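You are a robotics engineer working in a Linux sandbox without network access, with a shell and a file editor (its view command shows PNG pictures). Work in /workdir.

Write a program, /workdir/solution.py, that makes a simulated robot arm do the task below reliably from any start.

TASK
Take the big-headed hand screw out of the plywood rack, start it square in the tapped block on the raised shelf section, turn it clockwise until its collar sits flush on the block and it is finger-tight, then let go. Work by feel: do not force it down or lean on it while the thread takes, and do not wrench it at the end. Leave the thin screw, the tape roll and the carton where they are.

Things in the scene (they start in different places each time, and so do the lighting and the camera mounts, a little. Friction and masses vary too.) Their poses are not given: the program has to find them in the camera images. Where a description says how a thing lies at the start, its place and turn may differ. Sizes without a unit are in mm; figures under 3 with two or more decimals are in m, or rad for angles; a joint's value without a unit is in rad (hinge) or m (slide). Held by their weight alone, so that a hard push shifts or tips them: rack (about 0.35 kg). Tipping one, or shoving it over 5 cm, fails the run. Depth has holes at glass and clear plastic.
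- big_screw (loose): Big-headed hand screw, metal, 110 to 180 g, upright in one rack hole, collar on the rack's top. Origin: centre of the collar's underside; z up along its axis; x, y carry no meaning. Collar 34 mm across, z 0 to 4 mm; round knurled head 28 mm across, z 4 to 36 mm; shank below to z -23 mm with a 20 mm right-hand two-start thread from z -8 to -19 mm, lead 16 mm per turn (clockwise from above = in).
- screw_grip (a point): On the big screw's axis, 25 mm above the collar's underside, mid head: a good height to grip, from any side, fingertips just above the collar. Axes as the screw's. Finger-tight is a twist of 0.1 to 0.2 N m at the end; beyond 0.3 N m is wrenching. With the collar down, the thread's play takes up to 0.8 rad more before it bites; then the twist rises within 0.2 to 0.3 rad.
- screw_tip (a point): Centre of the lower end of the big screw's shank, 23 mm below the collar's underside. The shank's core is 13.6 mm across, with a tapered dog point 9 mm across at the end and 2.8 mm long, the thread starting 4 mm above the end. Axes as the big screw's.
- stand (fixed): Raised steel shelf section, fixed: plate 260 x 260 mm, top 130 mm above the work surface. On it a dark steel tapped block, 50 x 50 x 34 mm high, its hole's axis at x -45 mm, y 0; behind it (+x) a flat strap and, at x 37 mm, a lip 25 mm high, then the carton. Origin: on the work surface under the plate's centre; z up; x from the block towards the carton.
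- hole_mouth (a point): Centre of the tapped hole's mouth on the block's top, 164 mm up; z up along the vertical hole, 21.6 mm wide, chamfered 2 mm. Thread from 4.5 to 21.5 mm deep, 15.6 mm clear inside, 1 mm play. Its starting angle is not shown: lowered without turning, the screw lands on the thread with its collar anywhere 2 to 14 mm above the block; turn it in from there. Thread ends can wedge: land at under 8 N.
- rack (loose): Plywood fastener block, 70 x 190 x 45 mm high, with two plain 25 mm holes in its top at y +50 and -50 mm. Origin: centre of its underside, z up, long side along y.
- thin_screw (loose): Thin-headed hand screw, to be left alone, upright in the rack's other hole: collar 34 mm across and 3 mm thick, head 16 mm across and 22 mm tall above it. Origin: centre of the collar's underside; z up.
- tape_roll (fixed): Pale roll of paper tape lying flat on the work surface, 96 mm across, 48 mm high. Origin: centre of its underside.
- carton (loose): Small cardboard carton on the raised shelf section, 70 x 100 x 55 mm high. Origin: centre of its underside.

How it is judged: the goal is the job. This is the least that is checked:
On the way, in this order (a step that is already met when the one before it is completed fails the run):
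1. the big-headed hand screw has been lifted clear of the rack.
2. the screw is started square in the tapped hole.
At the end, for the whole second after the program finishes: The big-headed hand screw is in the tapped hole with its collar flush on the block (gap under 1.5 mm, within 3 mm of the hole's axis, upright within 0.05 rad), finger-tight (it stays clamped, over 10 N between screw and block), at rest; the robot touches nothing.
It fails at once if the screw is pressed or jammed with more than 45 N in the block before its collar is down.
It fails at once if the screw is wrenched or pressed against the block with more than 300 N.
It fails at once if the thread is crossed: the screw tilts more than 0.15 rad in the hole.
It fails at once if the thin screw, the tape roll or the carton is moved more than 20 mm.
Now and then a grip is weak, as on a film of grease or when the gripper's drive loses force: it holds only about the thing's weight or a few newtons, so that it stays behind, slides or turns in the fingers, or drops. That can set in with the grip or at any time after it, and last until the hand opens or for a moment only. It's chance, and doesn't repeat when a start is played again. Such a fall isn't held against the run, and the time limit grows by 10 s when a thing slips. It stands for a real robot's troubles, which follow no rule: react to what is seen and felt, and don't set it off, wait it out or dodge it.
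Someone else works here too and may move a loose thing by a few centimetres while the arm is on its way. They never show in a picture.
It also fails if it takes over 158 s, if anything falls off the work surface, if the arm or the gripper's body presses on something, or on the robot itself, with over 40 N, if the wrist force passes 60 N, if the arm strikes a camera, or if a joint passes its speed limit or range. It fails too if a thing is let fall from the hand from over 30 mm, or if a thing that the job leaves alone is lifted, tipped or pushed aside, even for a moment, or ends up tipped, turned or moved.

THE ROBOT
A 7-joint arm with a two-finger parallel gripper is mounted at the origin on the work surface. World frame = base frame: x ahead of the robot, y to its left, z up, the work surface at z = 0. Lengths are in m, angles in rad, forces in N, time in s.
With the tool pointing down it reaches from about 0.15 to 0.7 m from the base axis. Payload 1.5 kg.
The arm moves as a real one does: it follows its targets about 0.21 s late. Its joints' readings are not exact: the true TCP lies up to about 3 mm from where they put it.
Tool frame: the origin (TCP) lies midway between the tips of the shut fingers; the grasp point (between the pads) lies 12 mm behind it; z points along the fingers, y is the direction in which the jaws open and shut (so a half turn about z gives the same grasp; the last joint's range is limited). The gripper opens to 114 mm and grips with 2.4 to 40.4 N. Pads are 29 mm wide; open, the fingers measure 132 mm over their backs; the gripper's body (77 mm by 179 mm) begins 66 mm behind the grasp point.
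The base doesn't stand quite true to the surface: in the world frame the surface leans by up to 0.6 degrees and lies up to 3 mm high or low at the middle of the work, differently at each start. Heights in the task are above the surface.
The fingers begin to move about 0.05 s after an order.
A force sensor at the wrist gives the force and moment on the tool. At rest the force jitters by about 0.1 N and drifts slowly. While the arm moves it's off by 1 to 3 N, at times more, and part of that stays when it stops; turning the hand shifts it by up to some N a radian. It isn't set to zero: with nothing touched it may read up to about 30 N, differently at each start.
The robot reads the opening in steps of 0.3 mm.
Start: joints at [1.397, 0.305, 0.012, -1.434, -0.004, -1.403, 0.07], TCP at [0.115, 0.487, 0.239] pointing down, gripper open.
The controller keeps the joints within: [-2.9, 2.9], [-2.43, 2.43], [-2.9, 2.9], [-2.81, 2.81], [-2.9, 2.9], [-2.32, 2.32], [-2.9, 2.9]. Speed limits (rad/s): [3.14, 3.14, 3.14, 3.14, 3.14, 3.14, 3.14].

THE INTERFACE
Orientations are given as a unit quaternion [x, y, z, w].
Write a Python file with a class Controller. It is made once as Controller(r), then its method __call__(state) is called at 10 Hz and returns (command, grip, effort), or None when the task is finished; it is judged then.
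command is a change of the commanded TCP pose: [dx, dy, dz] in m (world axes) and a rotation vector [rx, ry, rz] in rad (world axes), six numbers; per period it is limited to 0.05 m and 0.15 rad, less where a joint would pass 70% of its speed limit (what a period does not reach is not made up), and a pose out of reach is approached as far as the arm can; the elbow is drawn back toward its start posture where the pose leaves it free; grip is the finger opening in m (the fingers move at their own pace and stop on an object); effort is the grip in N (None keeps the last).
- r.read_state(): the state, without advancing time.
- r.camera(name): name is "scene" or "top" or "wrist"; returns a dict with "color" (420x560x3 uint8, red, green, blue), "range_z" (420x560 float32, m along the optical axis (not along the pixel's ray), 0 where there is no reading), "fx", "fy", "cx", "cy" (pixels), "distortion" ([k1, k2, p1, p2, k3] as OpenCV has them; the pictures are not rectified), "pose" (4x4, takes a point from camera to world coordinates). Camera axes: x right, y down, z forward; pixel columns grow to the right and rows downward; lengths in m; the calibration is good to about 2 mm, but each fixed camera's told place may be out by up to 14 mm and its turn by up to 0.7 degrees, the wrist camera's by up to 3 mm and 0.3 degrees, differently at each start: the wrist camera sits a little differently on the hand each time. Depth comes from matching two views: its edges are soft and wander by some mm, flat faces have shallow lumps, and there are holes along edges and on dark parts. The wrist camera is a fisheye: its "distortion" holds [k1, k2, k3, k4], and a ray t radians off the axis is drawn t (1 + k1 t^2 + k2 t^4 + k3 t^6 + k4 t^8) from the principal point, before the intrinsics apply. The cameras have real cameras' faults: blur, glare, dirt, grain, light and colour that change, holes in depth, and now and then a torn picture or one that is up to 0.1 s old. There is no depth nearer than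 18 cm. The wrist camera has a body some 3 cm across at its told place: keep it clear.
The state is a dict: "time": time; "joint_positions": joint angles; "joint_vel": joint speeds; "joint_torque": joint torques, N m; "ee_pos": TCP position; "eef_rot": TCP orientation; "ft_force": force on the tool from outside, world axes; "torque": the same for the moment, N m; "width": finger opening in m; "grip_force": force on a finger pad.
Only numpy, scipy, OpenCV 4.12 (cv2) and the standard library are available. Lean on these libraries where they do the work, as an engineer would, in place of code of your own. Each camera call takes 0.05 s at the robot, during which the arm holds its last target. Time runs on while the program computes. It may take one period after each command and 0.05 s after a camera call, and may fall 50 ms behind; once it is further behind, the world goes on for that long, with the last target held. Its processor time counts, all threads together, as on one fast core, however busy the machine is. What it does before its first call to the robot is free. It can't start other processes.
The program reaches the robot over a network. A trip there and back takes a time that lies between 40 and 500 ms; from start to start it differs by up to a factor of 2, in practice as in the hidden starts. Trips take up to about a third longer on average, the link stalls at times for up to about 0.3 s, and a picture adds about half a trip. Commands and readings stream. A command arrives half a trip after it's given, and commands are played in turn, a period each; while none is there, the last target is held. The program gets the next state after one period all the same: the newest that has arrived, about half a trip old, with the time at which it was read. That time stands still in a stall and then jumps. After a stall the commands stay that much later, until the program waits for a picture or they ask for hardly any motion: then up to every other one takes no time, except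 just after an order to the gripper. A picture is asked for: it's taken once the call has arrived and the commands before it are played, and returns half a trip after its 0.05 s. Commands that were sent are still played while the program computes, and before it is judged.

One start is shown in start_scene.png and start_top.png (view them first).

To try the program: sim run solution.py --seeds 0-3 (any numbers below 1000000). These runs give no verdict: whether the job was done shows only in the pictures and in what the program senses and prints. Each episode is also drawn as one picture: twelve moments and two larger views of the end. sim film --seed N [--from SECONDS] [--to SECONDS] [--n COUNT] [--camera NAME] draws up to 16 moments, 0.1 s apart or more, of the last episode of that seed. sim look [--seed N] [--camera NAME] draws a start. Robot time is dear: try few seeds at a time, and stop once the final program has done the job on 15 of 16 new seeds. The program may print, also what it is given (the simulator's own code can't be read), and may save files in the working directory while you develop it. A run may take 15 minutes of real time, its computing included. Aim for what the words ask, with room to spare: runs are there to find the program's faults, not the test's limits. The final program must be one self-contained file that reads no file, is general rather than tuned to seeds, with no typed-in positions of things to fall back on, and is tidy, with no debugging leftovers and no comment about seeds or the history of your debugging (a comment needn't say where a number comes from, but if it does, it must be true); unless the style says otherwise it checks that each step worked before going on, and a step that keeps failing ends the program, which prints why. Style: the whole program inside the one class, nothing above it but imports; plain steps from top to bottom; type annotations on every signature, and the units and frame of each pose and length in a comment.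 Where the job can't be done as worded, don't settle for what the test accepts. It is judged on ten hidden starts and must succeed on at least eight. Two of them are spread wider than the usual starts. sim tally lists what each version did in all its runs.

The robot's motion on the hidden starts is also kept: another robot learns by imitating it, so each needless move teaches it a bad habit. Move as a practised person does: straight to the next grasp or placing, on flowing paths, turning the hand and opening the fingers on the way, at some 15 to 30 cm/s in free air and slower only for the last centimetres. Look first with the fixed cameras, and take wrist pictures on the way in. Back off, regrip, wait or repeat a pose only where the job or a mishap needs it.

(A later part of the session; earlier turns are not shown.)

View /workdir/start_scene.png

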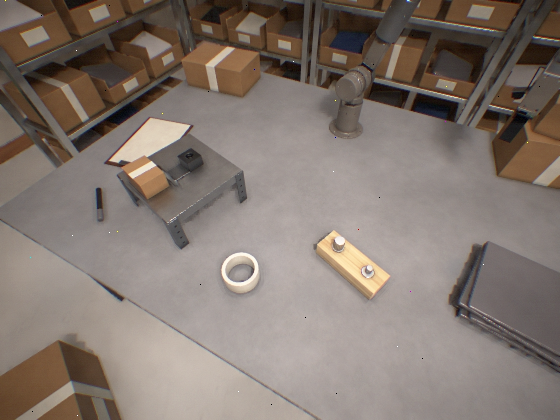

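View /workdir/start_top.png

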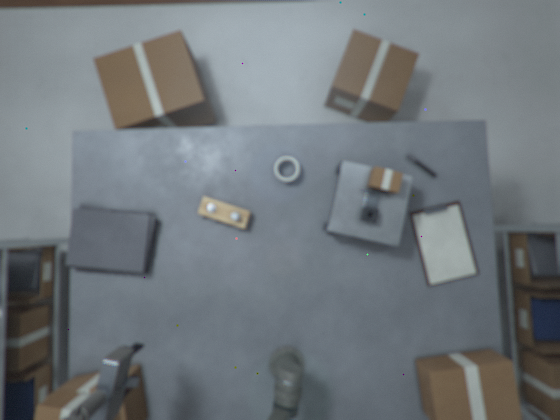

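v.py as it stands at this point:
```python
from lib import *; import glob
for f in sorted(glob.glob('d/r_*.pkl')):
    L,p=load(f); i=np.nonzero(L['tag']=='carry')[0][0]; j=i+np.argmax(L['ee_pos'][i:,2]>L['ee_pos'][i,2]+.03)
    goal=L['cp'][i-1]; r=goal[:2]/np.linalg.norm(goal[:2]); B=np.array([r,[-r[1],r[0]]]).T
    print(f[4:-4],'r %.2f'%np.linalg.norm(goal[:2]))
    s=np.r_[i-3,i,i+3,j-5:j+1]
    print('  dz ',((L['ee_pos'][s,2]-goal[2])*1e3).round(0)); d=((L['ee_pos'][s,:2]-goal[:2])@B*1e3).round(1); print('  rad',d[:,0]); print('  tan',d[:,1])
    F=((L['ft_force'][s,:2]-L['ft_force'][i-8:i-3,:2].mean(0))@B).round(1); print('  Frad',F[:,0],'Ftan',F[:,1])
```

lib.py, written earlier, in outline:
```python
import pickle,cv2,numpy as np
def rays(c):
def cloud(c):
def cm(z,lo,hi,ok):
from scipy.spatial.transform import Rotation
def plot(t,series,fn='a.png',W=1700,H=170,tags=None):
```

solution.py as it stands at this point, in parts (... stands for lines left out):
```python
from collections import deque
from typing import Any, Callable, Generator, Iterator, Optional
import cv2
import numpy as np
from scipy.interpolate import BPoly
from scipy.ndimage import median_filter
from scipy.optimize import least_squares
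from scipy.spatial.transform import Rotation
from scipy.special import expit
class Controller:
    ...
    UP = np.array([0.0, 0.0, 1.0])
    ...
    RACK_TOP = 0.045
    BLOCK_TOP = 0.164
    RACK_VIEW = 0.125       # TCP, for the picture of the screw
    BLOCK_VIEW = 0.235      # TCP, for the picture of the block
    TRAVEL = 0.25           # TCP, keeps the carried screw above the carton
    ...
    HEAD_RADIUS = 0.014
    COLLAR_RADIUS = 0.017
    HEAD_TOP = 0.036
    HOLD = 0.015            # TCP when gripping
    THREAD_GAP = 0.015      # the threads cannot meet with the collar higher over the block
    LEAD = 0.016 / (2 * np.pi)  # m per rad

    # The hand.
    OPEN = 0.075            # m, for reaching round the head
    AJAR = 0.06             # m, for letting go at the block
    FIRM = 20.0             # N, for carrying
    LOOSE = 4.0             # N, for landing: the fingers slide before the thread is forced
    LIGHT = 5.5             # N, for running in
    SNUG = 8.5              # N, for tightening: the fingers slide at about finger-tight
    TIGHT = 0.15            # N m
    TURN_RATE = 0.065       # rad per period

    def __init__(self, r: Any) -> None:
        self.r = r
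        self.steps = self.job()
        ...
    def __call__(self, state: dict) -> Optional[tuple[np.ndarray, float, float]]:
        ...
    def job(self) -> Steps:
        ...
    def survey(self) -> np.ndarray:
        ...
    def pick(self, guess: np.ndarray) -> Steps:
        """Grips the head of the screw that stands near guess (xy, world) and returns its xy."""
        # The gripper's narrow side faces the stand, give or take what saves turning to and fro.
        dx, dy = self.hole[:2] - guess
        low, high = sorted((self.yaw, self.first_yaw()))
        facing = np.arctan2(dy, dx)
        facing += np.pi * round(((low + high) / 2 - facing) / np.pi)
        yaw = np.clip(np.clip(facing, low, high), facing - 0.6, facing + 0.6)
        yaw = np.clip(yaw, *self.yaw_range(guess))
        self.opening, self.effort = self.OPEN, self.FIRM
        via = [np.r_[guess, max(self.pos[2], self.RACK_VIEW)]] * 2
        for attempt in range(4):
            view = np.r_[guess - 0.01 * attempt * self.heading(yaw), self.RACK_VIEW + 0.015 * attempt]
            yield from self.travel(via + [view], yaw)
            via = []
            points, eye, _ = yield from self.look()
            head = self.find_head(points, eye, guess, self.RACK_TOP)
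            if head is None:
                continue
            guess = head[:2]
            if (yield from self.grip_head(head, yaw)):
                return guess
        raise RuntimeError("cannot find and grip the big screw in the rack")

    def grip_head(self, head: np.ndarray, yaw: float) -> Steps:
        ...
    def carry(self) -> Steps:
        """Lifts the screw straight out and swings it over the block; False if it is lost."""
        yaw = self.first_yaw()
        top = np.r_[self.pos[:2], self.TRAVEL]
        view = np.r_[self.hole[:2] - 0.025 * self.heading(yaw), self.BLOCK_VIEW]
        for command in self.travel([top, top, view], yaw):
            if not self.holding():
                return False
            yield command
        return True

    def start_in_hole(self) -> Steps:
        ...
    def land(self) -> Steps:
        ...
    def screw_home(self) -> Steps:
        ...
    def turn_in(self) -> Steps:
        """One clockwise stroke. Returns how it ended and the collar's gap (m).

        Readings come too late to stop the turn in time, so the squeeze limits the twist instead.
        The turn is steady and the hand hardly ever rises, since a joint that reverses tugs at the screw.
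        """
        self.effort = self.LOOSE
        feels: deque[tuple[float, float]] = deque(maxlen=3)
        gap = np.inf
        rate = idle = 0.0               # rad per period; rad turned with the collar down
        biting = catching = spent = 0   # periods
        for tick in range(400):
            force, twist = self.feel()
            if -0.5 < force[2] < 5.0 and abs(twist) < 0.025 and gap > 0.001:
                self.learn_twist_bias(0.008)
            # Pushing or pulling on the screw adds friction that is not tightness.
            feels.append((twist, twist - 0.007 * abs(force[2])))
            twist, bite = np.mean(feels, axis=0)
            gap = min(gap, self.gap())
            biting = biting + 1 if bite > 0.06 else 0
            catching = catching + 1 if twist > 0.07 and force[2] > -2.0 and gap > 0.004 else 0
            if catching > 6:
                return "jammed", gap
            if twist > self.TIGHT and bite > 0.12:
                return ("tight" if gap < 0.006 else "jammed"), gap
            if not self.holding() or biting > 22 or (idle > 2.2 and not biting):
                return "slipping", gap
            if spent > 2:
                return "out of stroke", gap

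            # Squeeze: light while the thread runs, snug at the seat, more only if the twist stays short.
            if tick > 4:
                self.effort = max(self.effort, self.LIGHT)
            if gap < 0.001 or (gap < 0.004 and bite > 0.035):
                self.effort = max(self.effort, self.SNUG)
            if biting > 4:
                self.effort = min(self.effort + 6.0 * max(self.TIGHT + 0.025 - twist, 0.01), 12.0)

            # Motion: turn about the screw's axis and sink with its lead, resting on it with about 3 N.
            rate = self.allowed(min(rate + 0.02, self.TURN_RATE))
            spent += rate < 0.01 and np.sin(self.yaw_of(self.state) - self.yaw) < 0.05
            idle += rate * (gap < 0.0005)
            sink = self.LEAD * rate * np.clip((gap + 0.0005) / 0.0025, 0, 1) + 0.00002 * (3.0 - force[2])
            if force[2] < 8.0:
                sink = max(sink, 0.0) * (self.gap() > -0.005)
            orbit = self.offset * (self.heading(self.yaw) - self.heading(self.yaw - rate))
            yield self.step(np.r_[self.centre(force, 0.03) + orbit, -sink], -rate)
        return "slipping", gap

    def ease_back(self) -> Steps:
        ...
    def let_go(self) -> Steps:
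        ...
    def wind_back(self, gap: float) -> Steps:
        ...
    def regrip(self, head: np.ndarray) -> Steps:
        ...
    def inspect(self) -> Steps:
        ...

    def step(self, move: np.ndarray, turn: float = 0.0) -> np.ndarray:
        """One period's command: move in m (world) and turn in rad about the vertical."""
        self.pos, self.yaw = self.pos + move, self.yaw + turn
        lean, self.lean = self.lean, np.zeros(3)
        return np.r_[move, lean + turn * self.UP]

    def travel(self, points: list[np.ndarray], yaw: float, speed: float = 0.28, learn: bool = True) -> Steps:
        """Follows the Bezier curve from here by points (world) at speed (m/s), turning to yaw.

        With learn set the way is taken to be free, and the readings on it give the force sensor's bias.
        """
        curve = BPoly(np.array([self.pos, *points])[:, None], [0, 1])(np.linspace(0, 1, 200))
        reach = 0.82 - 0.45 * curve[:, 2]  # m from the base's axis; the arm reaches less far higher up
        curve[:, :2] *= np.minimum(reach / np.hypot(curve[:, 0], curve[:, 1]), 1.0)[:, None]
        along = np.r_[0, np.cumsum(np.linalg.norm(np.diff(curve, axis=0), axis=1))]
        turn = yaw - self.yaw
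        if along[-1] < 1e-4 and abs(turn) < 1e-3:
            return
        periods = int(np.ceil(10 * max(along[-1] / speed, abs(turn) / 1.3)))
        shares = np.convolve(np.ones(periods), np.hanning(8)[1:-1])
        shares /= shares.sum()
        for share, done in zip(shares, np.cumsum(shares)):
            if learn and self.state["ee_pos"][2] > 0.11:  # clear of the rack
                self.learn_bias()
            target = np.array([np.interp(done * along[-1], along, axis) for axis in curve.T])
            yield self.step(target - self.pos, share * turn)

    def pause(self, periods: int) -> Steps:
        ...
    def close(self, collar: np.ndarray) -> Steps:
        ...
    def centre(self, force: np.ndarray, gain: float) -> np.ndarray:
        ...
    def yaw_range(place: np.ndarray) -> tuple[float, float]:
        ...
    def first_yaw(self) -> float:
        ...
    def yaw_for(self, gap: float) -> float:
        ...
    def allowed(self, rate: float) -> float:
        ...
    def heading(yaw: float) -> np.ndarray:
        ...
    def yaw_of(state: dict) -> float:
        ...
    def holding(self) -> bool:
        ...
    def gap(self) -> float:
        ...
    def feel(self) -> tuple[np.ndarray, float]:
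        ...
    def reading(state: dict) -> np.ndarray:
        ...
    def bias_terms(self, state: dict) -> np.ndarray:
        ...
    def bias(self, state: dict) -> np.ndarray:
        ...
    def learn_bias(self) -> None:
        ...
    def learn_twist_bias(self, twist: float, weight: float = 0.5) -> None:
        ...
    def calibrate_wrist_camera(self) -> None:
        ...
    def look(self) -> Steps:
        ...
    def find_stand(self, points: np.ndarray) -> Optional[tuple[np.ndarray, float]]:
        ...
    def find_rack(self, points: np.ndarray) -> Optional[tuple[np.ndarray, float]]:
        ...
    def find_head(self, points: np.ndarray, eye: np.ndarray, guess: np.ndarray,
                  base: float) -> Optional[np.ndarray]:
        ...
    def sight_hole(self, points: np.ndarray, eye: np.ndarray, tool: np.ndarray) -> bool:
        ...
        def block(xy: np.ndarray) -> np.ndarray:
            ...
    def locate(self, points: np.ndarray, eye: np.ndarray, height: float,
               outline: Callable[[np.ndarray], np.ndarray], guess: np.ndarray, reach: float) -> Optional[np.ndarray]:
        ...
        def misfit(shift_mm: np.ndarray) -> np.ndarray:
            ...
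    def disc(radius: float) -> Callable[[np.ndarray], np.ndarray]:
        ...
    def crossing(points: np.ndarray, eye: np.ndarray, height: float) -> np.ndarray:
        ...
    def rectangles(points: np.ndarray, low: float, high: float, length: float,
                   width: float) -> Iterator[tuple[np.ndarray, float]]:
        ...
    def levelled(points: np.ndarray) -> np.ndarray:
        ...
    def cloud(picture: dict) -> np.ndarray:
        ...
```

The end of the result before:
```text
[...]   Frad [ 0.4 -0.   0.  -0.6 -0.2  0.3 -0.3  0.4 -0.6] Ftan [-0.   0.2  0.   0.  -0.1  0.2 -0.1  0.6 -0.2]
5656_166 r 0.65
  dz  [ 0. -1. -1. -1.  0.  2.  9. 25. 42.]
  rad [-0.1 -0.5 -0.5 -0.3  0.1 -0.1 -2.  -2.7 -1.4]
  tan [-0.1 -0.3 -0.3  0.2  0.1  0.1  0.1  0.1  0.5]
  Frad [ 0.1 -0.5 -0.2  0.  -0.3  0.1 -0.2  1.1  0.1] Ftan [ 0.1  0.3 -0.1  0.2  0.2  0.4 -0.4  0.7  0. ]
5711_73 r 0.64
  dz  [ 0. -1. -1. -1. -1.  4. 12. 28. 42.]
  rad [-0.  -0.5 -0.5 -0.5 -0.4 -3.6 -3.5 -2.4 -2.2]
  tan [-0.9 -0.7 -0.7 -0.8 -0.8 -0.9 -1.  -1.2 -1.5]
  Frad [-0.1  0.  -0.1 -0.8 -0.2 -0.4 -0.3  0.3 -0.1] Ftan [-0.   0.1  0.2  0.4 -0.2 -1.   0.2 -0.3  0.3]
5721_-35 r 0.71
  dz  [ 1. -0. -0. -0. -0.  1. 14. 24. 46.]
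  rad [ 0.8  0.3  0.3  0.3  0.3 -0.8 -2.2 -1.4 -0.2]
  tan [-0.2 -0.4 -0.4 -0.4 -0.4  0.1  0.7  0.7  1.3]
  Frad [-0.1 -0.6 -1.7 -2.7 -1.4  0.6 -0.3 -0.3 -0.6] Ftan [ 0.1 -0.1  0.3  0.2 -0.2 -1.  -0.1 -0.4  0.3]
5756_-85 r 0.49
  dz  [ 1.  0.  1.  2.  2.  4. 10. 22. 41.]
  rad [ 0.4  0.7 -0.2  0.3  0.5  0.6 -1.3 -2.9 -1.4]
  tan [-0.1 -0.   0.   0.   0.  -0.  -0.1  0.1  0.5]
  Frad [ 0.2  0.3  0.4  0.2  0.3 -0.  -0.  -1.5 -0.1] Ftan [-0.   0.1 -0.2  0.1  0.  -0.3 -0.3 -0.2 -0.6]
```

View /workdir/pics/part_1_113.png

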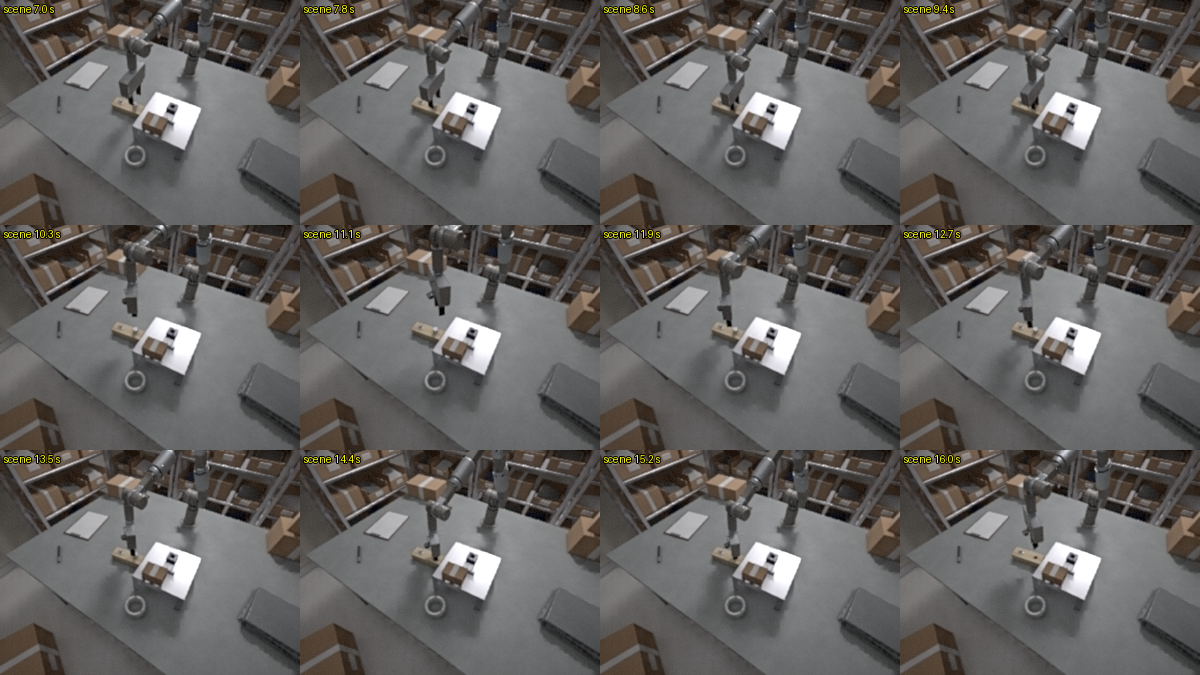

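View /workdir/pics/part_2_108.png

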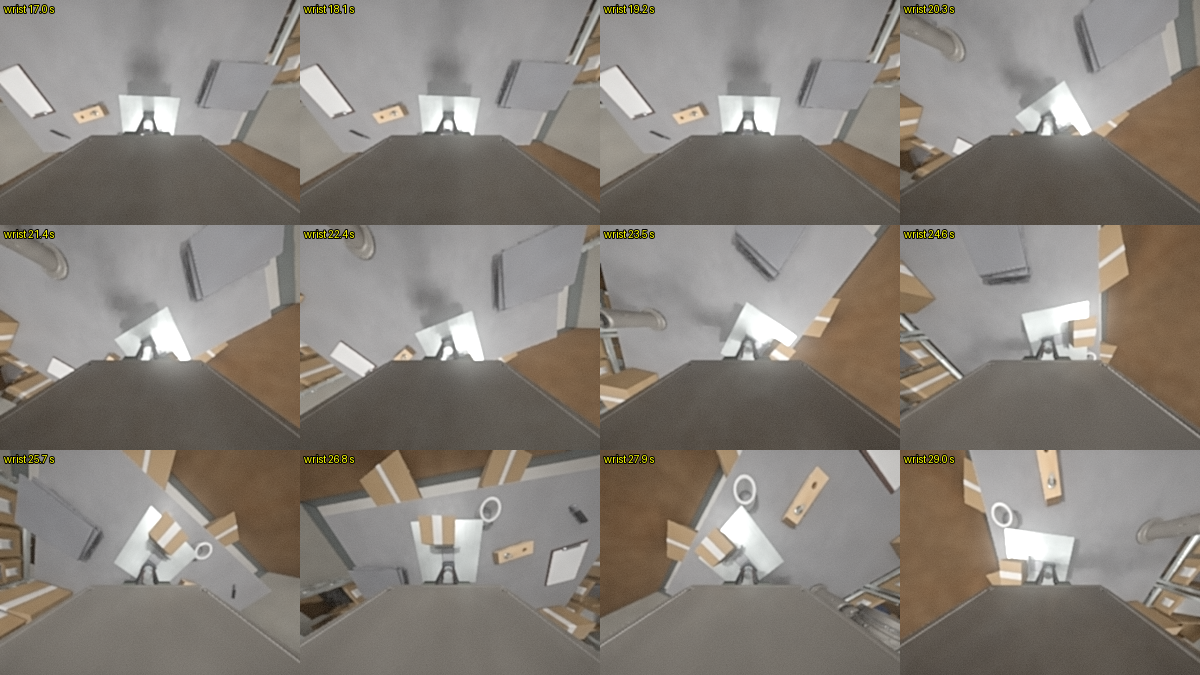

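```bash
cd /workdir; python3 - <<'E'
exec(open('ed.py').read())
rep('''        for command in self.travel([top, top, view], yaw):
            if not self.holding():
                return False
''','''        # As it starts to rise the arm sways in towards its base, which would drag the rack along.
        outward = 0.0025 * self.pos[:2] / np.linalg.norm(self.pos[:2])  # m, world
        risen = 0.0
        for command in self.travel([top, top, view], yaw, run_up=10):
            if not self.holding():
                return False
            command[:2] += outward * np.diff(np.clip([risen, risen + command[2]], 0.0, 0.005)) / 0.005
            risen += command[2]
''')
rep("speed: float = 0.28, learn: bool = True) -> Steps:","speed: float = 0.28, learn: bool = True,\n               run_up: int = 1) -> Steps:")
rep("give the force sensor's bias.\n","give the force sensor's bias.\n        run_up is the number of periods over which the speed is held back at first.\n")
rep("abs(turn) / 1.3)))","abs(turn) / 1.3))) + run_up // 3")
rep("        shares /= shares.sum()","        shares *= np.minimum((1 + np.arange(len(shares))) / run_up, 1.0)\n        shares /= shares.sum()")
rep("SNUG = 8.5 ","SNUG = 8.2 ")
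rep("if biting > 4:","if biting > 7:"); rep("biting > 22","biting > 25")
save()
E
awk 'length>120' solution.py; rm d/r_*; cat solution.py tail.py > dev.py; sim run dev.py --seeds 1,4,110 | grep -v -e drawn -e loc; python3 v.py; sim tally | tail -1
```

```text
seed 1: ran (28.23 s, 0.06 s of it while the program computed)
  peaks (forces smoothed over 0.04 s; joint_speed as a share of its limit): {'wrist_N': 6.16, 'joint_speed': 0.37}
  printed:
    offset 2.4 hang 14.2 merr [-1.7 -2.7]
    Done: collar gap 0.2 mm, final twist 0.184 N m.
    key 5358_142 trip 0.37
    land gap 8.2 end gap -0.7 turned 4.45 effort 8.2 Fz 1.8..7.9 Fxy 1.3 tz 0.182 ['let_go', 'inspect', 'look', '']
seed 4: ran (33.33 s, 0.06 s of it while the program computed)
  peaks (forces smoothed over 0.04 s; joint_speed as a share of its limit): {'wrist_N': 5.66, 'joint_speed': 0.29}
  printed:
    offset -0.1 hang 14.1 merr [1.5 0.6]
    Done: collar gap -0.1 mm, final twist 0.166 N m.
    key 5355_14 trip 0.6
    land gap 10.4 end gap -1.7 turned 5.53 effort 8.2 Fz 1.3..7.1 Fxy 1.8 tz 0.173 ['let_go', 'inspect', 'look', '']
seed 110: ran (30.67 s, 0.07 s of it while the program computed)
  peaks (forces smoothed over 0.04 s; joint_speed as a share of its limit): {'wrist_N': 6.69, 'joint_speed': 0.34}
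  printed:
    offset 0.2 hang 17.1 merr [-2.5 -0.4]
    Done: collar gap 0.2 mm, final twist 0.141 N m.
    key 5246_196 trip 0.5
    land gap 5.2 end gap -0.3 turned 3.22 effort 8.2 Fz 1.8..8.2 Fxy 2.3 tz 0.201 ['let_go', 'inspect', 'look', '']
3 run
5246_196 r 0.69
  dz  [-0. -1. -1. -1. -1. -1.  6. 15. 34.]
  rad [-0.   0.  -0.  -0.  -0.  -0.3 -1.3 -0.3  1.2]
  tan [-0.1 -0.3 -0.3 -0.3 -0.3 -0.2  0.5  0.3 -0.1]
  Frad [ 0.1  0.1 -0.3 -0.2  0.2  1.2  0.3  0.5  0.3] Ftan [ 0.   0.   0.   0.2 -0.2 -0.6  0.3  0.4  0.8]
5355_14 r 0.70
  dz  [ 0. -1. -1. -1.  1.  5. 14. 21. 41.]
  rad [ 0.   0.6  0.6 -0.9 -1.7 -1.1  0.2  0.9  1.8]
  tan [-0.2  0.1  0.1  0.   0.1 -0.1 -0.4 -0.6 -0.6]
  Frad [-0.3 -0.1  0.   0.4  0.2 -0.1 -0.6  0.7  0. ] Ftan [ 0.1  0.2 -0.  -0.4 -0.5 -0.2 -0.4 -0.1  0.4]
5358_142 r 0.52
  dz  [ 0. -1. -1. -1. -1. -1.  2. 13. 30.]
  rad [-0.  -0.5 -0.5 -0.5 -0.5 -0.5 -2.3 -1.1  2.7]
  tan [-2.  -1.9 -1.9 -1.9 -1.9 -2.  -2.1 -2.3 -2.1]
  Frad [-0.1  0.1 -0.2 -0.7 -0.1  0.7  0.  -0.3  0.6] Ftan [-0.  -0.1  0.2  0.4  0.4  0.1  0.1  0.3  0.3]
The program as it stands hasn't run.
```

```bash
cd /workdir; sim tally | tail -2; python3 - <<'E'
from lib import *
L,p=load('d/r_5246_196.pkl'); i=np.nonzero(L['tag']=='turn_in')[0][0]
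print(L['yaw'][[0,i]])
for j in range(i,len(L['time'])): print('%.1f %-8s yaw %.2f gap %.1f raw %.3f feel %.3f Fz %.1f Fxy %.1f eff %.1f gf %.1f'%(L['time'][j],L['tag'][j],L['yaw'][j],L['gap'][j]*1e3,L['torque'][j,2],L['feel'][j,3],L['feel'][j,2],np.hypot(*L['feel'][j,:2]),L['eff'][j],L['grip_force'][j]))
E
```

```text
version 10, dev.py: 3 runs, on seeds 1,4,110; peak wrist force 7 N, highest fall 0 mm, largest shift of a thing to be left alone 0 mm
The program as it stands hasn't run.
[1.3401 2.1533]
21.4 turn_in  yaw 2.15 gap 5.2 raw 0.202 feel -0.001 Fz 1.8 Fxy 0.3 eff 4.0 gf 4.0
21.5 turn_in  yaw 2.15 gap 5.2 raw 0.211 feel 0.008 Fz 2.6 Fxy 0.2 eff 4.0 gf 4.0
21.6 turn_in  yaw 2.15 gap 5.2 raw 0.203 feel -0.000 Fz 3.5 Fxy 0.2 eff 4.0 gf 4.0
21.7 turn_in  yaw 2.15 gap 5.1 raw 0.202 feel -0.001 Fz 4.8 Fxy 0.3 eff 4.0 gf 4.0
21.8 turn_in  yaw 2.15 gap 5.0 raw 0.208 feel 0.005 Fz 5.8 Fxy 0.4 eff 4.0 gf 4.0
21.9 turn_in  yaw 2.15 gap 4.9 raw 0.203 feel 0.001 Fz 6.7 Fxy 0.3 eff 5.5 gf 4.0
22.0 turn_in  yaw 2.15 gap 4.9 raw 0.207 feel 0.004 Fz 7.1 Fxy 0.4 eff 5.5 gf 4.0
22.1 turn_in  yaw 2.15 gap 4.9 raw 0.219 feel 0.017 Fz 7.0 Fxy 0.5 eff 5.5 gf 4.0
22.1 turn_in  yaw 2.15 gap 4.8 raw 0.210 feel 0.008 Fz 7.0 Fxy 0.4 eff 5.5 gf 4.0
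22.3 turn_in  yaw 2.11 gap 4.5 raw 0.216 feel 0.020 Fz 7.3 Fxy 0.7 eff 5.5 gf 4.0
22.4 turn_in  yaw 2.06 gap 4.2 raw 0.213 feel 0.024 Fz 7.4 Fxy 0.6 eff 5.5 gf 4.0
22.5 turn_in  yaw 2.00 gap 3.8 raw 0.196 feel 0.019 Fz 8.2 Fxy 0.8 eff 5.5 gf 5.5
22.6 turn_in  yaw 1.94 gap 3.7 raw 0.181 feel 0.016 Fz 7.2 Fxy 0.9 eff 5.5 gf 5.5
22.7 turn_in  yaw 1.88 gap 3.5 raw 0.170 feel 0.018 Fz 7.7 Fxy 1.3 eff 5.5 gf 5.5
22.8 turn_in  yaw 1.82 gap 3.4 raw 0.154 feel 0.018 Fz 6.6 Fxy 1.8 eff 5.5 gf 5.5
22.9 turn_in  yaw 1.75 gap 3.3 raw 0.140 feel 0.020 Fz 7.2 Fxy 1.4 eff 5.5 gf 5.5
23.0 turn_in  yaw 1.69 gap 3.1 raw 0.121 feel 0.018 Fz 6.6 Fxy 1.3 eff 5.5 gf 5.5
23.1 turn_in  yaw 1.61 gap 2.9 raw 0.093 feel 0.010 Fz 6.9 Fxy 1.6 eff 5.5 gf 5.5
23.2 turn_in  yaw 1.56 gap 2.8 raw 0.092 feel 0.025 Fz 6.9 Fxy 1.5 eff 5.5 gf 5.5
23.3 turn_in  yaw 1.50 gap 2.7 raw 0.058 feel 0.011 Fz 6.1 Fxy 1.4 eff 5.5 gf 5.5
23.4 turn_in  yaw 1.42 gap 2.5 raw 0.035 feel 0.011 Fz 6.4 Fxy 1.4 eff 5.5 gf 5.5
23.5 turn_in  yaw 1.35 gap 2.3 raw 0.026 feel 0.023 Fz 6.2 Fxy 0.8 eff 5.5 gf 5.5
23.6 turn_in  yaw 1.29 gap 2.2 raw -0.005 feel 0.014 Fz 6.1 Fxy 1.1 eff 5.5 gf 5.5
23.7 turn_in  yaw 1.23 gap 2.0 raw -0.027 feel 0.010 Fz 6.5 Fxy 0.8 eff 5.5 gf 5.5
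23.8 turn_in  yaw 1.17 gap 1.9 raw -0.049 feel 0.010 Fz 6.1 Fxy 1.1 eff 5.5 gf 5.5
23.9 turn_in  yaw 1.10 gap 1.7 raw -0.064 feel 0.018 Fz 6.4 Fxy 1.3 eff 5.5 gf 5.5
24.0 turn_in  yaw 1.02 gap 1.6 raw -0.093 feel 0.017 Fz 6.1 Fxy 1.0 eff 5.5 gf 5.5
24.1 turn_in  yaw 0.96 gap 1.4 raw -0.111 feel 0.019 Fz 5.4 Fxy 1.1 eff 5.5 gf 5.5
24.2 turn_in  yaw 0.90 gap 1.3 raw -0.139 feel 0.014 Fz 6.5 Fxy 1.2 eff 5.5 gf 5.5
24.3 turn_in  yaw 0.84 gap 1.2 raw -0.148 feel 0.023 Fz 6.2 Fxy 1.9 eff 5.5 gf 5.5
24.4 turn_in  yaw 0.77 gap 1.0 raw -0.174 feel 0.022 Fz 6.0 Fxy 0.7 eff 5.5 gf 5.5
24.4 turn_in  yaw 0.72 gap 0.9 raw -0.180 feel 0.033 Fz 5.8 Fxy 0.5 eff 8.2 gf 5.5
24.6 turn_in  yaw 0.64 gap 0.8 raw -0.216 feel 0.022 Fz 6.1 Fxy 1.0 eff 8.2 gf 5.5
24.7 turn_in  yaw 0.58 gap 0.6 raw -0.230 feel 0.027 Fz 5.5 Fxy 2.3 eff 8.2 gf 5.5
24.8 turn_in  yaw 0.52 gap 0.5 raw -0.252 feel 0.023 Fz 5.5 Fxy 1.2 eff 8.2 gf 5.5
24.8 turn_in  yaw 0.48 gap 0.4 raw -0.256 feel 0.032 Fz 5.3 Fxy 1.5 eff 8.2 gf 5.5
25.0 turn_in  yaw 0.39 gap 0.2 raw -0.284 feel 0.030 Fz 5.3 Fxy 1.5 eff 8.2 gf 5.5
25.1 turn_in  yaw 0.31 gap 0.1 raw -0.290 feel 0.045 Fz 5.2 Fxy 1.7 eff 8.2 gf 8.2
25.2 turn_in  yaw 0.25 gap 0.1 raw -0.282 feel 0.068 Fz 5.0 Fxy 2.1 eff 8.2 gf 8.2
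25.3 turn_in  yaw 0.18 gap 0.0 raw -0.290 feel 0.077 Fz 4.7 Fxy 1.3 eff 8.2 gf 8.2
25.4 turn_in  yaw 0.12 gap 0.0 raw -0.309 feel 0.071 Fz 4.9 Fxy 1.5 eff 8.2 gf 8.2
25.5 turn_in  yaw 0.05 gap 0.0 raw -0.316 feel 0.079 Fz 5.1 Fxy 1.4 eff 8.2 gf 8.2
25.6 turn_in  yaw -0.01 gap 0.0 raw -0.325 feel 0.082 Fz 5.5 Fxy 1.6 eff 8.2 gf 8.2
25.7 turn_in  yaw -0.07 gap 0.0 raw -0.333 feel 0.084 Fz 4.9 Fxy 1.2 eff 8.2 gf 8.2
25.8 turn_in  yaw -0.13 gap -0.0 raw -0.338 feel 0.087 Fz 5.4 Fxy 0.9 eff 8.2 gf 8.2
25.9 turn_in  yaw -0.20 gap -0.0 raw -0.345 feel 0.090 Fz 6.0 Fxy 1.1 eff 8.2 gf 8.2
25.9 turn_in  yaw -0.24 gap -0.1 raw -0.347 feel 0.093 Fz 5.5 Fxy 1.1 eff 8.2 gf 8.2
26.1 turn_in  yaw -0.32 gap -0.2 raw -0.364 feel 0.083 Fz 5.6 Fxy 1.3 eff 8.2 gf 8.2
26.1 turn_in  yaw -0.38 gap -0.3 raw -0.354 feel 0.097 Fz 5.4 Fxy 1.0 eff 8.2 gf 8.2
26.3 turn_in  yaw -0.47 gap -0.3 raw -0.338 feel 0.117 Fz 5.9 Fxy 1.2 eff 8.2 gf 8.2
26.4 turn_in  yaw -0.53 gap -0.3 raw -0.272 feel 0.184 Fz 4.4 Fxy 1.0 eff 8.2 gf 8.2
26.5 let_go   yaw -0.59 gap -0.4 raw -0.255 feel 0.201 Fz 4.2 Fxy 1.3 eff 2.4 gf 8.2
26.6 let_go   yaw -0.66 gap -0.6 raw -0.256 feel 0.198 Fz 4.5 Fxy 0.8 eff 2.4 gf 8.2
26.7 let_go   yaw -0.72 gap -0.7 raw -0.257 feel 0.194 Fz 4.1 Fxy 1.0 eff 2.4 gf 8.2
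26.8 let_go   yaw -0.78 gap -0.8 raw -0.254 feel 0.193 Fz 3.7 Fxy 1.1 eff 2.4 gf 8.2
26.9 let_go   yaw -0.86 gap -0.9 raw -0.247 feel 0.193 Fz 3.7 Fxy 1.4 eff 2.4 gf 8.2
27.0 inspect  yaw -0.91 gap -1.0 raw -0.238 feel 0.196 Fz 3.8 Fxy 1.2 eff 2.4 gf 8.2
27.1 inspect  yaw -0.98 gap -1.2 raw -0.282 feel 0.143 Fz 3.0 Fxy 0.9 eff 2.4 gf 2.4
27.2 inspect  yaw -1.05 gap -1.5 raw -0.324 feel 0.090 Fz 2.1 Fxy 0.5 eff 2.4 gf 2.4
27.3 inspect  yaw -1.10 gap -1.6 raw -0.301 feel 0.104 Fz 1.9 Fxy 0.7 eff 2.4 gf 2.4
27.4 inspect  yaw -1.13 gap -1.6 raw -0.298 feel 0.101 Fz 1.9 Fxy 0.6 eff 2.4 gf 2.4
27.4 inspect  yaw -1.16 gap -1.7 raw -0.330 feel 0.064 Fz 1.5 Fxy 0.6 eff 2.4 gf 0.0
27.6 inspect  yaw -1.18 gap -2.2 raw -0.331 feel 0.059 Fz 1.5 Fxy 0.5 eff 2.4 gf 0.0
27.6 inspect  yaw -1.18 gap -2.2 raw -0.331 feel 0.059 Fz 1.5 Fxy 0.5 eff 2.4 gf 0.0
27.6 inspect  yaw -1.18 gap -2.2 raw -0.331 feel 0.059 Fz 1.5 Fxy 0.5 eff 2.4 gf 0.0
27.9 look     yaw -1.18 gap 2.9 raw -0.333 feel 0.056 Fz 1.1 Fxy 0.7 eff 2.4 gf 0.0
28.0 look     yaw -1.18 gap 7.6 raw -0.326 feel 0.063 Fz 1.3 Fxy 0.6 eff 2.4 gf 0.0
28.0 look     yaw -1.18 gap 12.0 raw -0.326 feel 0.063 Fz 1.5 Fxy 0.4 eff 2.4 gf 0.0
28.1          yaw -1.18 gap 48.0 raw -0.326 feel 0.000 Fz 1.5 Fxy 0.3 eff 2.4 gf 0.0
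```

```bash
cd /workdir; cat > v.py <<'E'
from lib import *; import glob
for f in sorted(glob.glob('d/r_*.pkl')):
    L,p=load(f); y=L['yaw']; A=np.c_[y*0+1,np.cos(y),np.sin(y)]; tz=L['torque'][:,2]; o=[]
    free=(np.isin(L['tag'],['pick','carry','grip_head'])&(L['ee_pos'][:,2]>.11))|((L['tag']=='land')&(L['gap']>.025))
    for ridge,new in((1e-3,0),(1e-4,0),(1e-3,1),(1e-4,1)):
        N=A[free].T@A[free]+np.diag([1e-6,ridge,ridge]); b=A[free].T@tz[free]
        for j in np.nonzero(L['tag']=='turn_in')[0]:
            t=tz[j]-A[j]@np.linalg.solve(N,b); fz=L['feel'][j,2]; e=.0025*fz if new else .008
            if L['gap'][j]>.001 and (-.5<fz<8 and abs(t-e)<.02 if new else -.5<fz<5 and abs(t)<.025): N+=.5*np.outer(A[j],A[j]); b+=.5*A[j]*(tz[j]-e)
        o.append((tz-A@np.linalg.solve(N,b))[-5:].mean())
    print(f,np.round(o,3))
E
python3 v.py
```

```text
d/r_5246_196.pkl [0.057 0.062 0.047 0.048]
d/r_5355_14.pkl [0.005 0.005 0.006 0.006]
d/r_5358_142.pkl [0.01  0.01  0.015 0.015]
```

```bash
cd /workdir; cat > v.py <<'E'
from lib import *
L,p=load('d/r_5246_196.pkl'); y=L['yaw']; A=np.c_[y*0+1,np.cos(y),np.sin(y)]; tz=L['torque'][:,2]
free=(np.isin(L['tag'],['pick','carry','grip_head'])&(L['ee_pos'][:,2]>.11))|((L['tag']=='land')&(L['gap']>.025)); free[-6:]=True
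w=np.linalg.lstsq(A[free],tz[free],rcond=None)[0]; print(w)
plot(L['time'],{'res':np.clip(tz-A@w,-.03,.06),'full':tz-A@w,'yaw':y,'Fz':L['feel'][:,2]},tags=list(L['tag']),H=230)
E
python3 v.py
```

View /workdir/a.png

```text
[-0.0805 -0.2904  0.1497]
```

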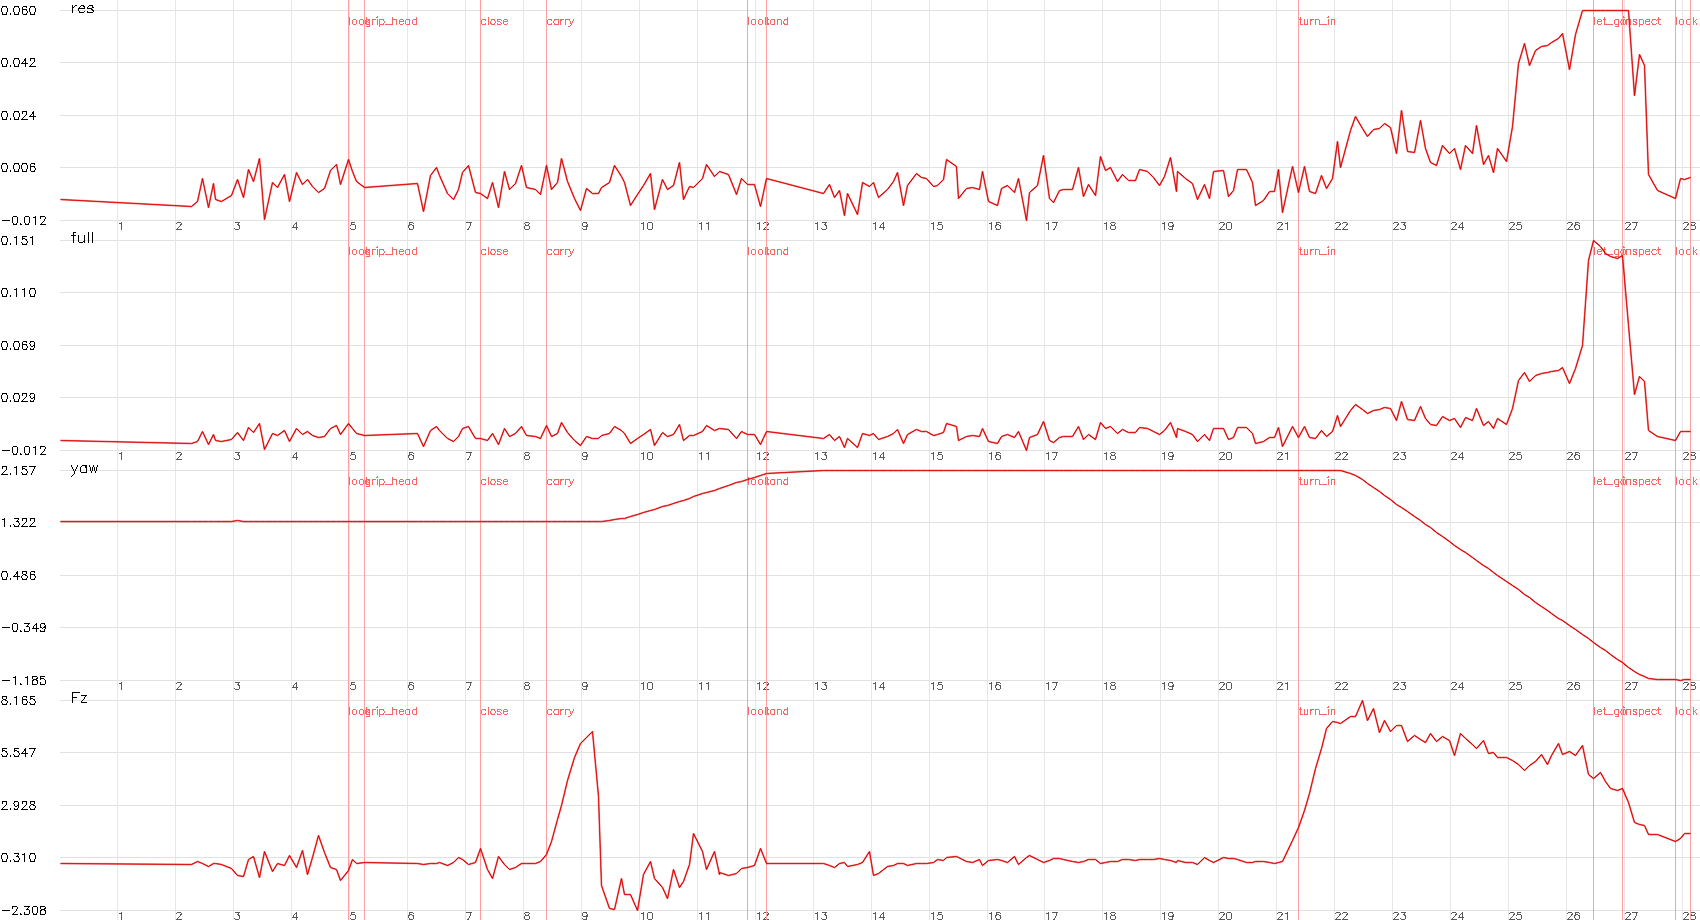

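```bash
cd /workdir; python3 - <<'E'
exec(open('ed.py').read())
rep("""            if -0.5 < force[2] < 5.0 and abs(twist) < 0.025 and gap > 0.001:
                self.learn_twist_bias(0.008)
""","""            drag = 0.002 * force[2]  # N m, the twist of a thread that runs freely
            if -0.5 < force[2] < 8.0 and abs(twist - drag) < 0.022 and gap > 0.0005:
                self.learn_twist_bias(drag)
""")
between("        # The gripper's narrow side","        yaw = np.clip(yaw, *self.yaw_range",'''        # The hand makes about half of its turn on the way here, keeping its narrow side to the stand.
        dx, dy = self.hole[:2] - guess
        halfway = (self.yaw + self.first_yaw()) / 2
        facing = np.arctan2(dy, dx)
        facing += np.pi * round((halfway - facing) / np.pi)
        yaw = np.clip(halfway, facing - 0.4, facing + 0.4)
''')
rep("0.00002 * (3.0 - force[2])","0.00003 * (3.0 - force[2])")
save()
E
sim run solution.py --seeds 200-207 | grep -v -e printed -e drawn; sim tally | tail -1
```

```text
seed 200: ran (31.02 s)
  peaks (forces smoothed over 0.04 s; joint_speed as a share of its limit): {'wrist_N': 5.42, 'joint_speed': 0.36}
    Done: collar gap 0.1 mm, final twist 0.154 N m.
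seed 201: ran (29.37 s)
  peaks (forces smoothed over 0.04 s; joint_speed as a share of its limit): {'wrist_N': 4.98, 'joint_speed': 0.36}
    Done: collar gap -0.0 mm, final twist 0.167 N m.
seed 202: ran (35.88 s)
  peaks (forces smoothed over 0.04 s; joint_speed as a share of its limit): {'wrist_N': 8.69, 'joint_speed': 0.39}
    Done: collar gap 0.2 mm, final twist 0.171 N m.
seed 203: ran (36.58 s)
  peaks (forces smoothed over 0.04 s; joint_speed as a share of its limit): {'wrist_N': 5.78, 'joint_speed': 0.34}
    The screw slipped from the fingers.
    Done: collar gap 0.0 mm, final twist 0.174 N m.
seed 204: ran (31.41 s)
  peaks (forces smoothed over 0.04 s; joint_speed as a share of its limit): {'wrist_N': 6.81, 'joint_speed': 0.38}
    Done: collar gap 0.2 mm, final twist 0.197 N m.
seed 205: ran (32.97 s)
  peaks (forces smoothed over 0.04 s; joint_speed as a share of its limit): {'wrist_N': 7.52, 'joint_speed': 0.39}
    Done: collar gap 0.1 mm, final twist 0.172 N m.
seed 206: ran (38.61 s)
  peaks (forces smoothed over 0.04 s; joint_speed as a share of its limit): {'wrist_N': 12.48, 'joint_speed': 0.38}
    Done: collar gap 0.1 mm, final twist 0.171 N m.
seed 207: ran (36.73 s)
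  peaks (forces smoothed over 0.04 s; joint_speed as a share of its limit): {'wrist_N': 8.28, 'joint_speed': 0.38}
    Done: collar gap 0.1 mm, final twist 0.153 N m.
8 run
version 11, solution.py as it stands: 8 runs, on seeds 200-207; peak wrist force 12 N, highest fall 0 mm, largest shift of a thing to be left alone 2 mm
```

```bash
cd /workdir; sim run solution.py --seeds 208-215 | grep -v -e printed -e drawn; sim tally | tail -1; python3 - <<'E'
import cv2,glob,numpy as np,os
t=[]
for s in range(200,216):
    f=max(glob.glob(f'pics/film_*_{s}.png'),key=os.path.getmtime); im=cv2.imread(f)
    a=np.hstack([im[675:,600:][130:330,130:450],im[675:,:600][150:350,235:365]]); cv2.putText(a,str(s),(5,20),0,.6,(0,255,255),2); t.append(a)
cv2.imwrite('a.png',np.vstack([np.hstack(t[i:i+4]) for i in range(0,16,4)]))
E
sed -n '/# -* moving/,/# -* seeing/p' solution.py | head -50; awk 'length>120' solution.py
```

View /workdir/a.png

```text
seed 208: ran (31.61 s)
  peaks (forces smoothed over 0.04 s; joint_speed as a share of its limit): {'wrist_N': 5.8, 'joint_speed': 0.4}
    Done: collar gap -0.2 mm, final twist 0.177 N m.
seed 209: ran (28.58 s)
  peaks (forces smoothed over 0.04 s; joint_speed as a share of its limit): {'wrist_N': 5.83, 'joint_speed': 0.37}
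    Done: collar gap 0.0 mm, final twist 0.161 N m.
seed 210: ran (30.79 s)
  peaks (forces smoothed over 0.04 s; joint_speed as a share of its limit): {'wrist_N': 7.21, 'joint_speed': 0.35}
    Done: collar gap 0.0 mm, final twist 0.161 N m.
seed 211: ran (30.48 s)
  peaks (forces smoothed over 0.04 s; joint_speed as a share of its limit): {'wrist_N': 5.15, 'joint_speed': 0.41}
    Done: collar gap 0.2 mm, final twist 0.171 N m.
seed 212: ran (35.92 s)
  peaks (forces smoothed over 0.04 s; joint_speed as a share of its limit): {'wrist_N': 10.53, 'joint_speed': 0.39}
    Done: collar gap 0.0 mm, final twist 0.158 N m.
seed 213: ran (29.38 s)
  peaks (forces smoothed over 0.04 s; joint_speed as a share of its limit): {'wrist_N': 5.86, 'joint_speed': 0.4}
    Done: collar gap 0.1 mm, final twist 0.167 N m.
seed 214: ran (39.53 s)
  peaks (forces smoothed over 0.04 s; joint_speed as a share of its limit): {'wrist_N': 5.15, 'joint_speed': 0.37}
    The screw slipped from the fingers.
    Done: collar gap 0.2 mm, final twist 0.147 N m.
seed 215: ran (30.69 s)
  peaks (forces smoothed over 0.04 s; joint_speed as a share of its limit): {'wrist_N': 6.1, 'joint_speed': 0.35}
    Done: collar gap 0.1 mm, final twist 0.152 N m.
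8 run
version 11, solution.py as it stands: 16 runs, on seeds 200-215; peak wrist force 12 N, highest fall 0 mm, largest shift of a thing to be left alone 6 mm
    # ------------------------------------------------------------------ moving

    def step(self, move: np.ndarray, turn: float = 0.0) -> np.ndarray:
        """One period's command: move in m (world) and turn in rad about the vertical."""
        self.pos, self.yaw = self.pos + move, self.yaw + turn
        lean, self.lean = self.lean, np.zeros(3)
        return np.r_[move, lean + turn * self.UP]

    def travel(self, points: list[np.ndarray], yaw: float, speed: float = 0.28, learn: bool = True,
               run_up: int = 1) -> Steps:
        """Follows the Bezier curve from here by points (world) at speed (m/s), turning to yaw.

        With learn set the way is taken to be free, and the readings on it give the force sensor's bias.
        run_up is the number of periods over which the speed is held back at first.
        """
        curve = BPoly(np.array([self.pos, *points])[:, None], [0, 1])(np.linspace(0, 1, 200))
        reach = 0.82 - 0.45 * curve[:, 2]  # m from the base's axis; the arm reaches less far higher up
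        curve[:, :2] *= np.minimum(reach / np.hypot(curve[:, 0], curve[:, 1]), 1.0)[:, None]
        along = np.r_[0, np.cumsum(np.linalg.norm(np.diff(curve, axis=0), axis=1))]
        turn = yaw - self.yaw
        if along[-1] < 1e-4 and abs(turn) < 1e-3:
            return
        periods = int(np.ceil(10 * max(along[-1] / speed, abs(turn) / 1.3))) + run_up // 3
        shares = np.convolve(np.ones(periods), np.hanning(8)[1:-1])
        shares *= np.minimum((1 + np.arange(len(shares))) / run_up, 1.0)
        shares /= shares.sum()
        for share, done in zip(shares, np.cumsum(shares)):
            if learn and self.state["ee_pos"][2] > 0.11:  # clear of the rack
                self.learn_bias()
            target = np.array([np.interp(done * along[-1], along, axis) for axis in curve.T])
            yield self.step(target - self.pos, share * turn)

    def pause(self, periods: int) -> Steps:
        for _ in range(periods):
            yield self.step(np.zeros(3))

    def close(self, collar: np.ndarray) -> Steps:
        """Shuts the fingers on the screw whose collar's underside is at collar (world); True if held."""
        self.opening = 0.0
        for _ in range(25):
            yield self.step(np.zeros(3))
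            if self.holding() and self.state["grip_force"] > 0.5 * self.effort:
                away = collar - self.state["ee_pos"]
                self.offset, self.hang = away[:2] @ self.heading(self.yaw), -away[2]
                return True
            if self.state["width"] < 0.02:
                break
        self.opening = self.OPEN
        yield from self.pause(4)
        return False
```

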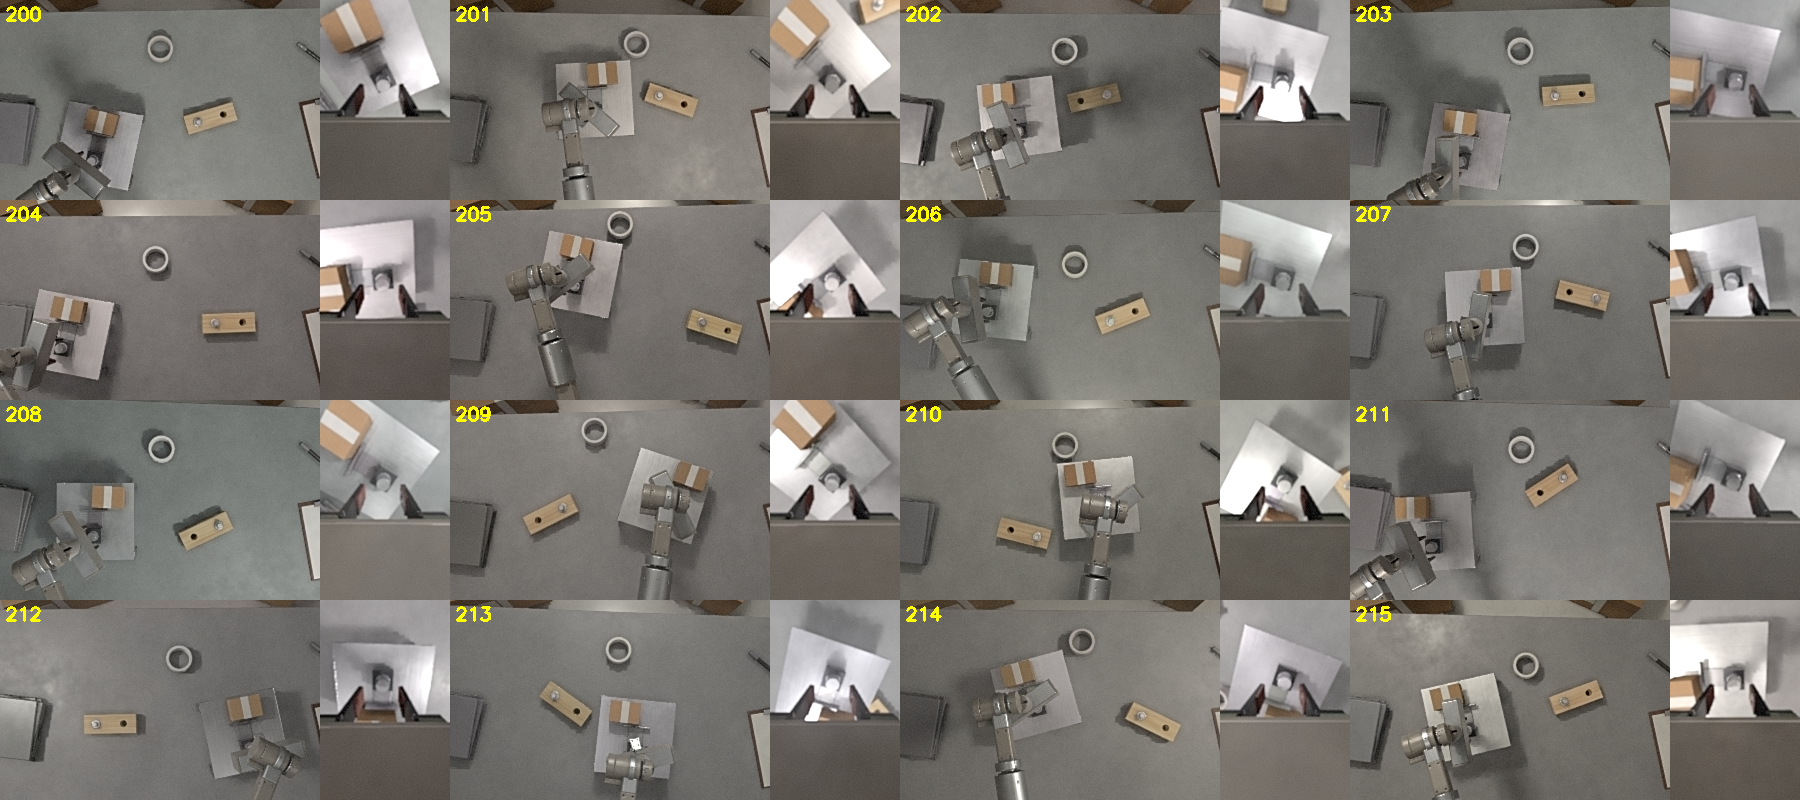

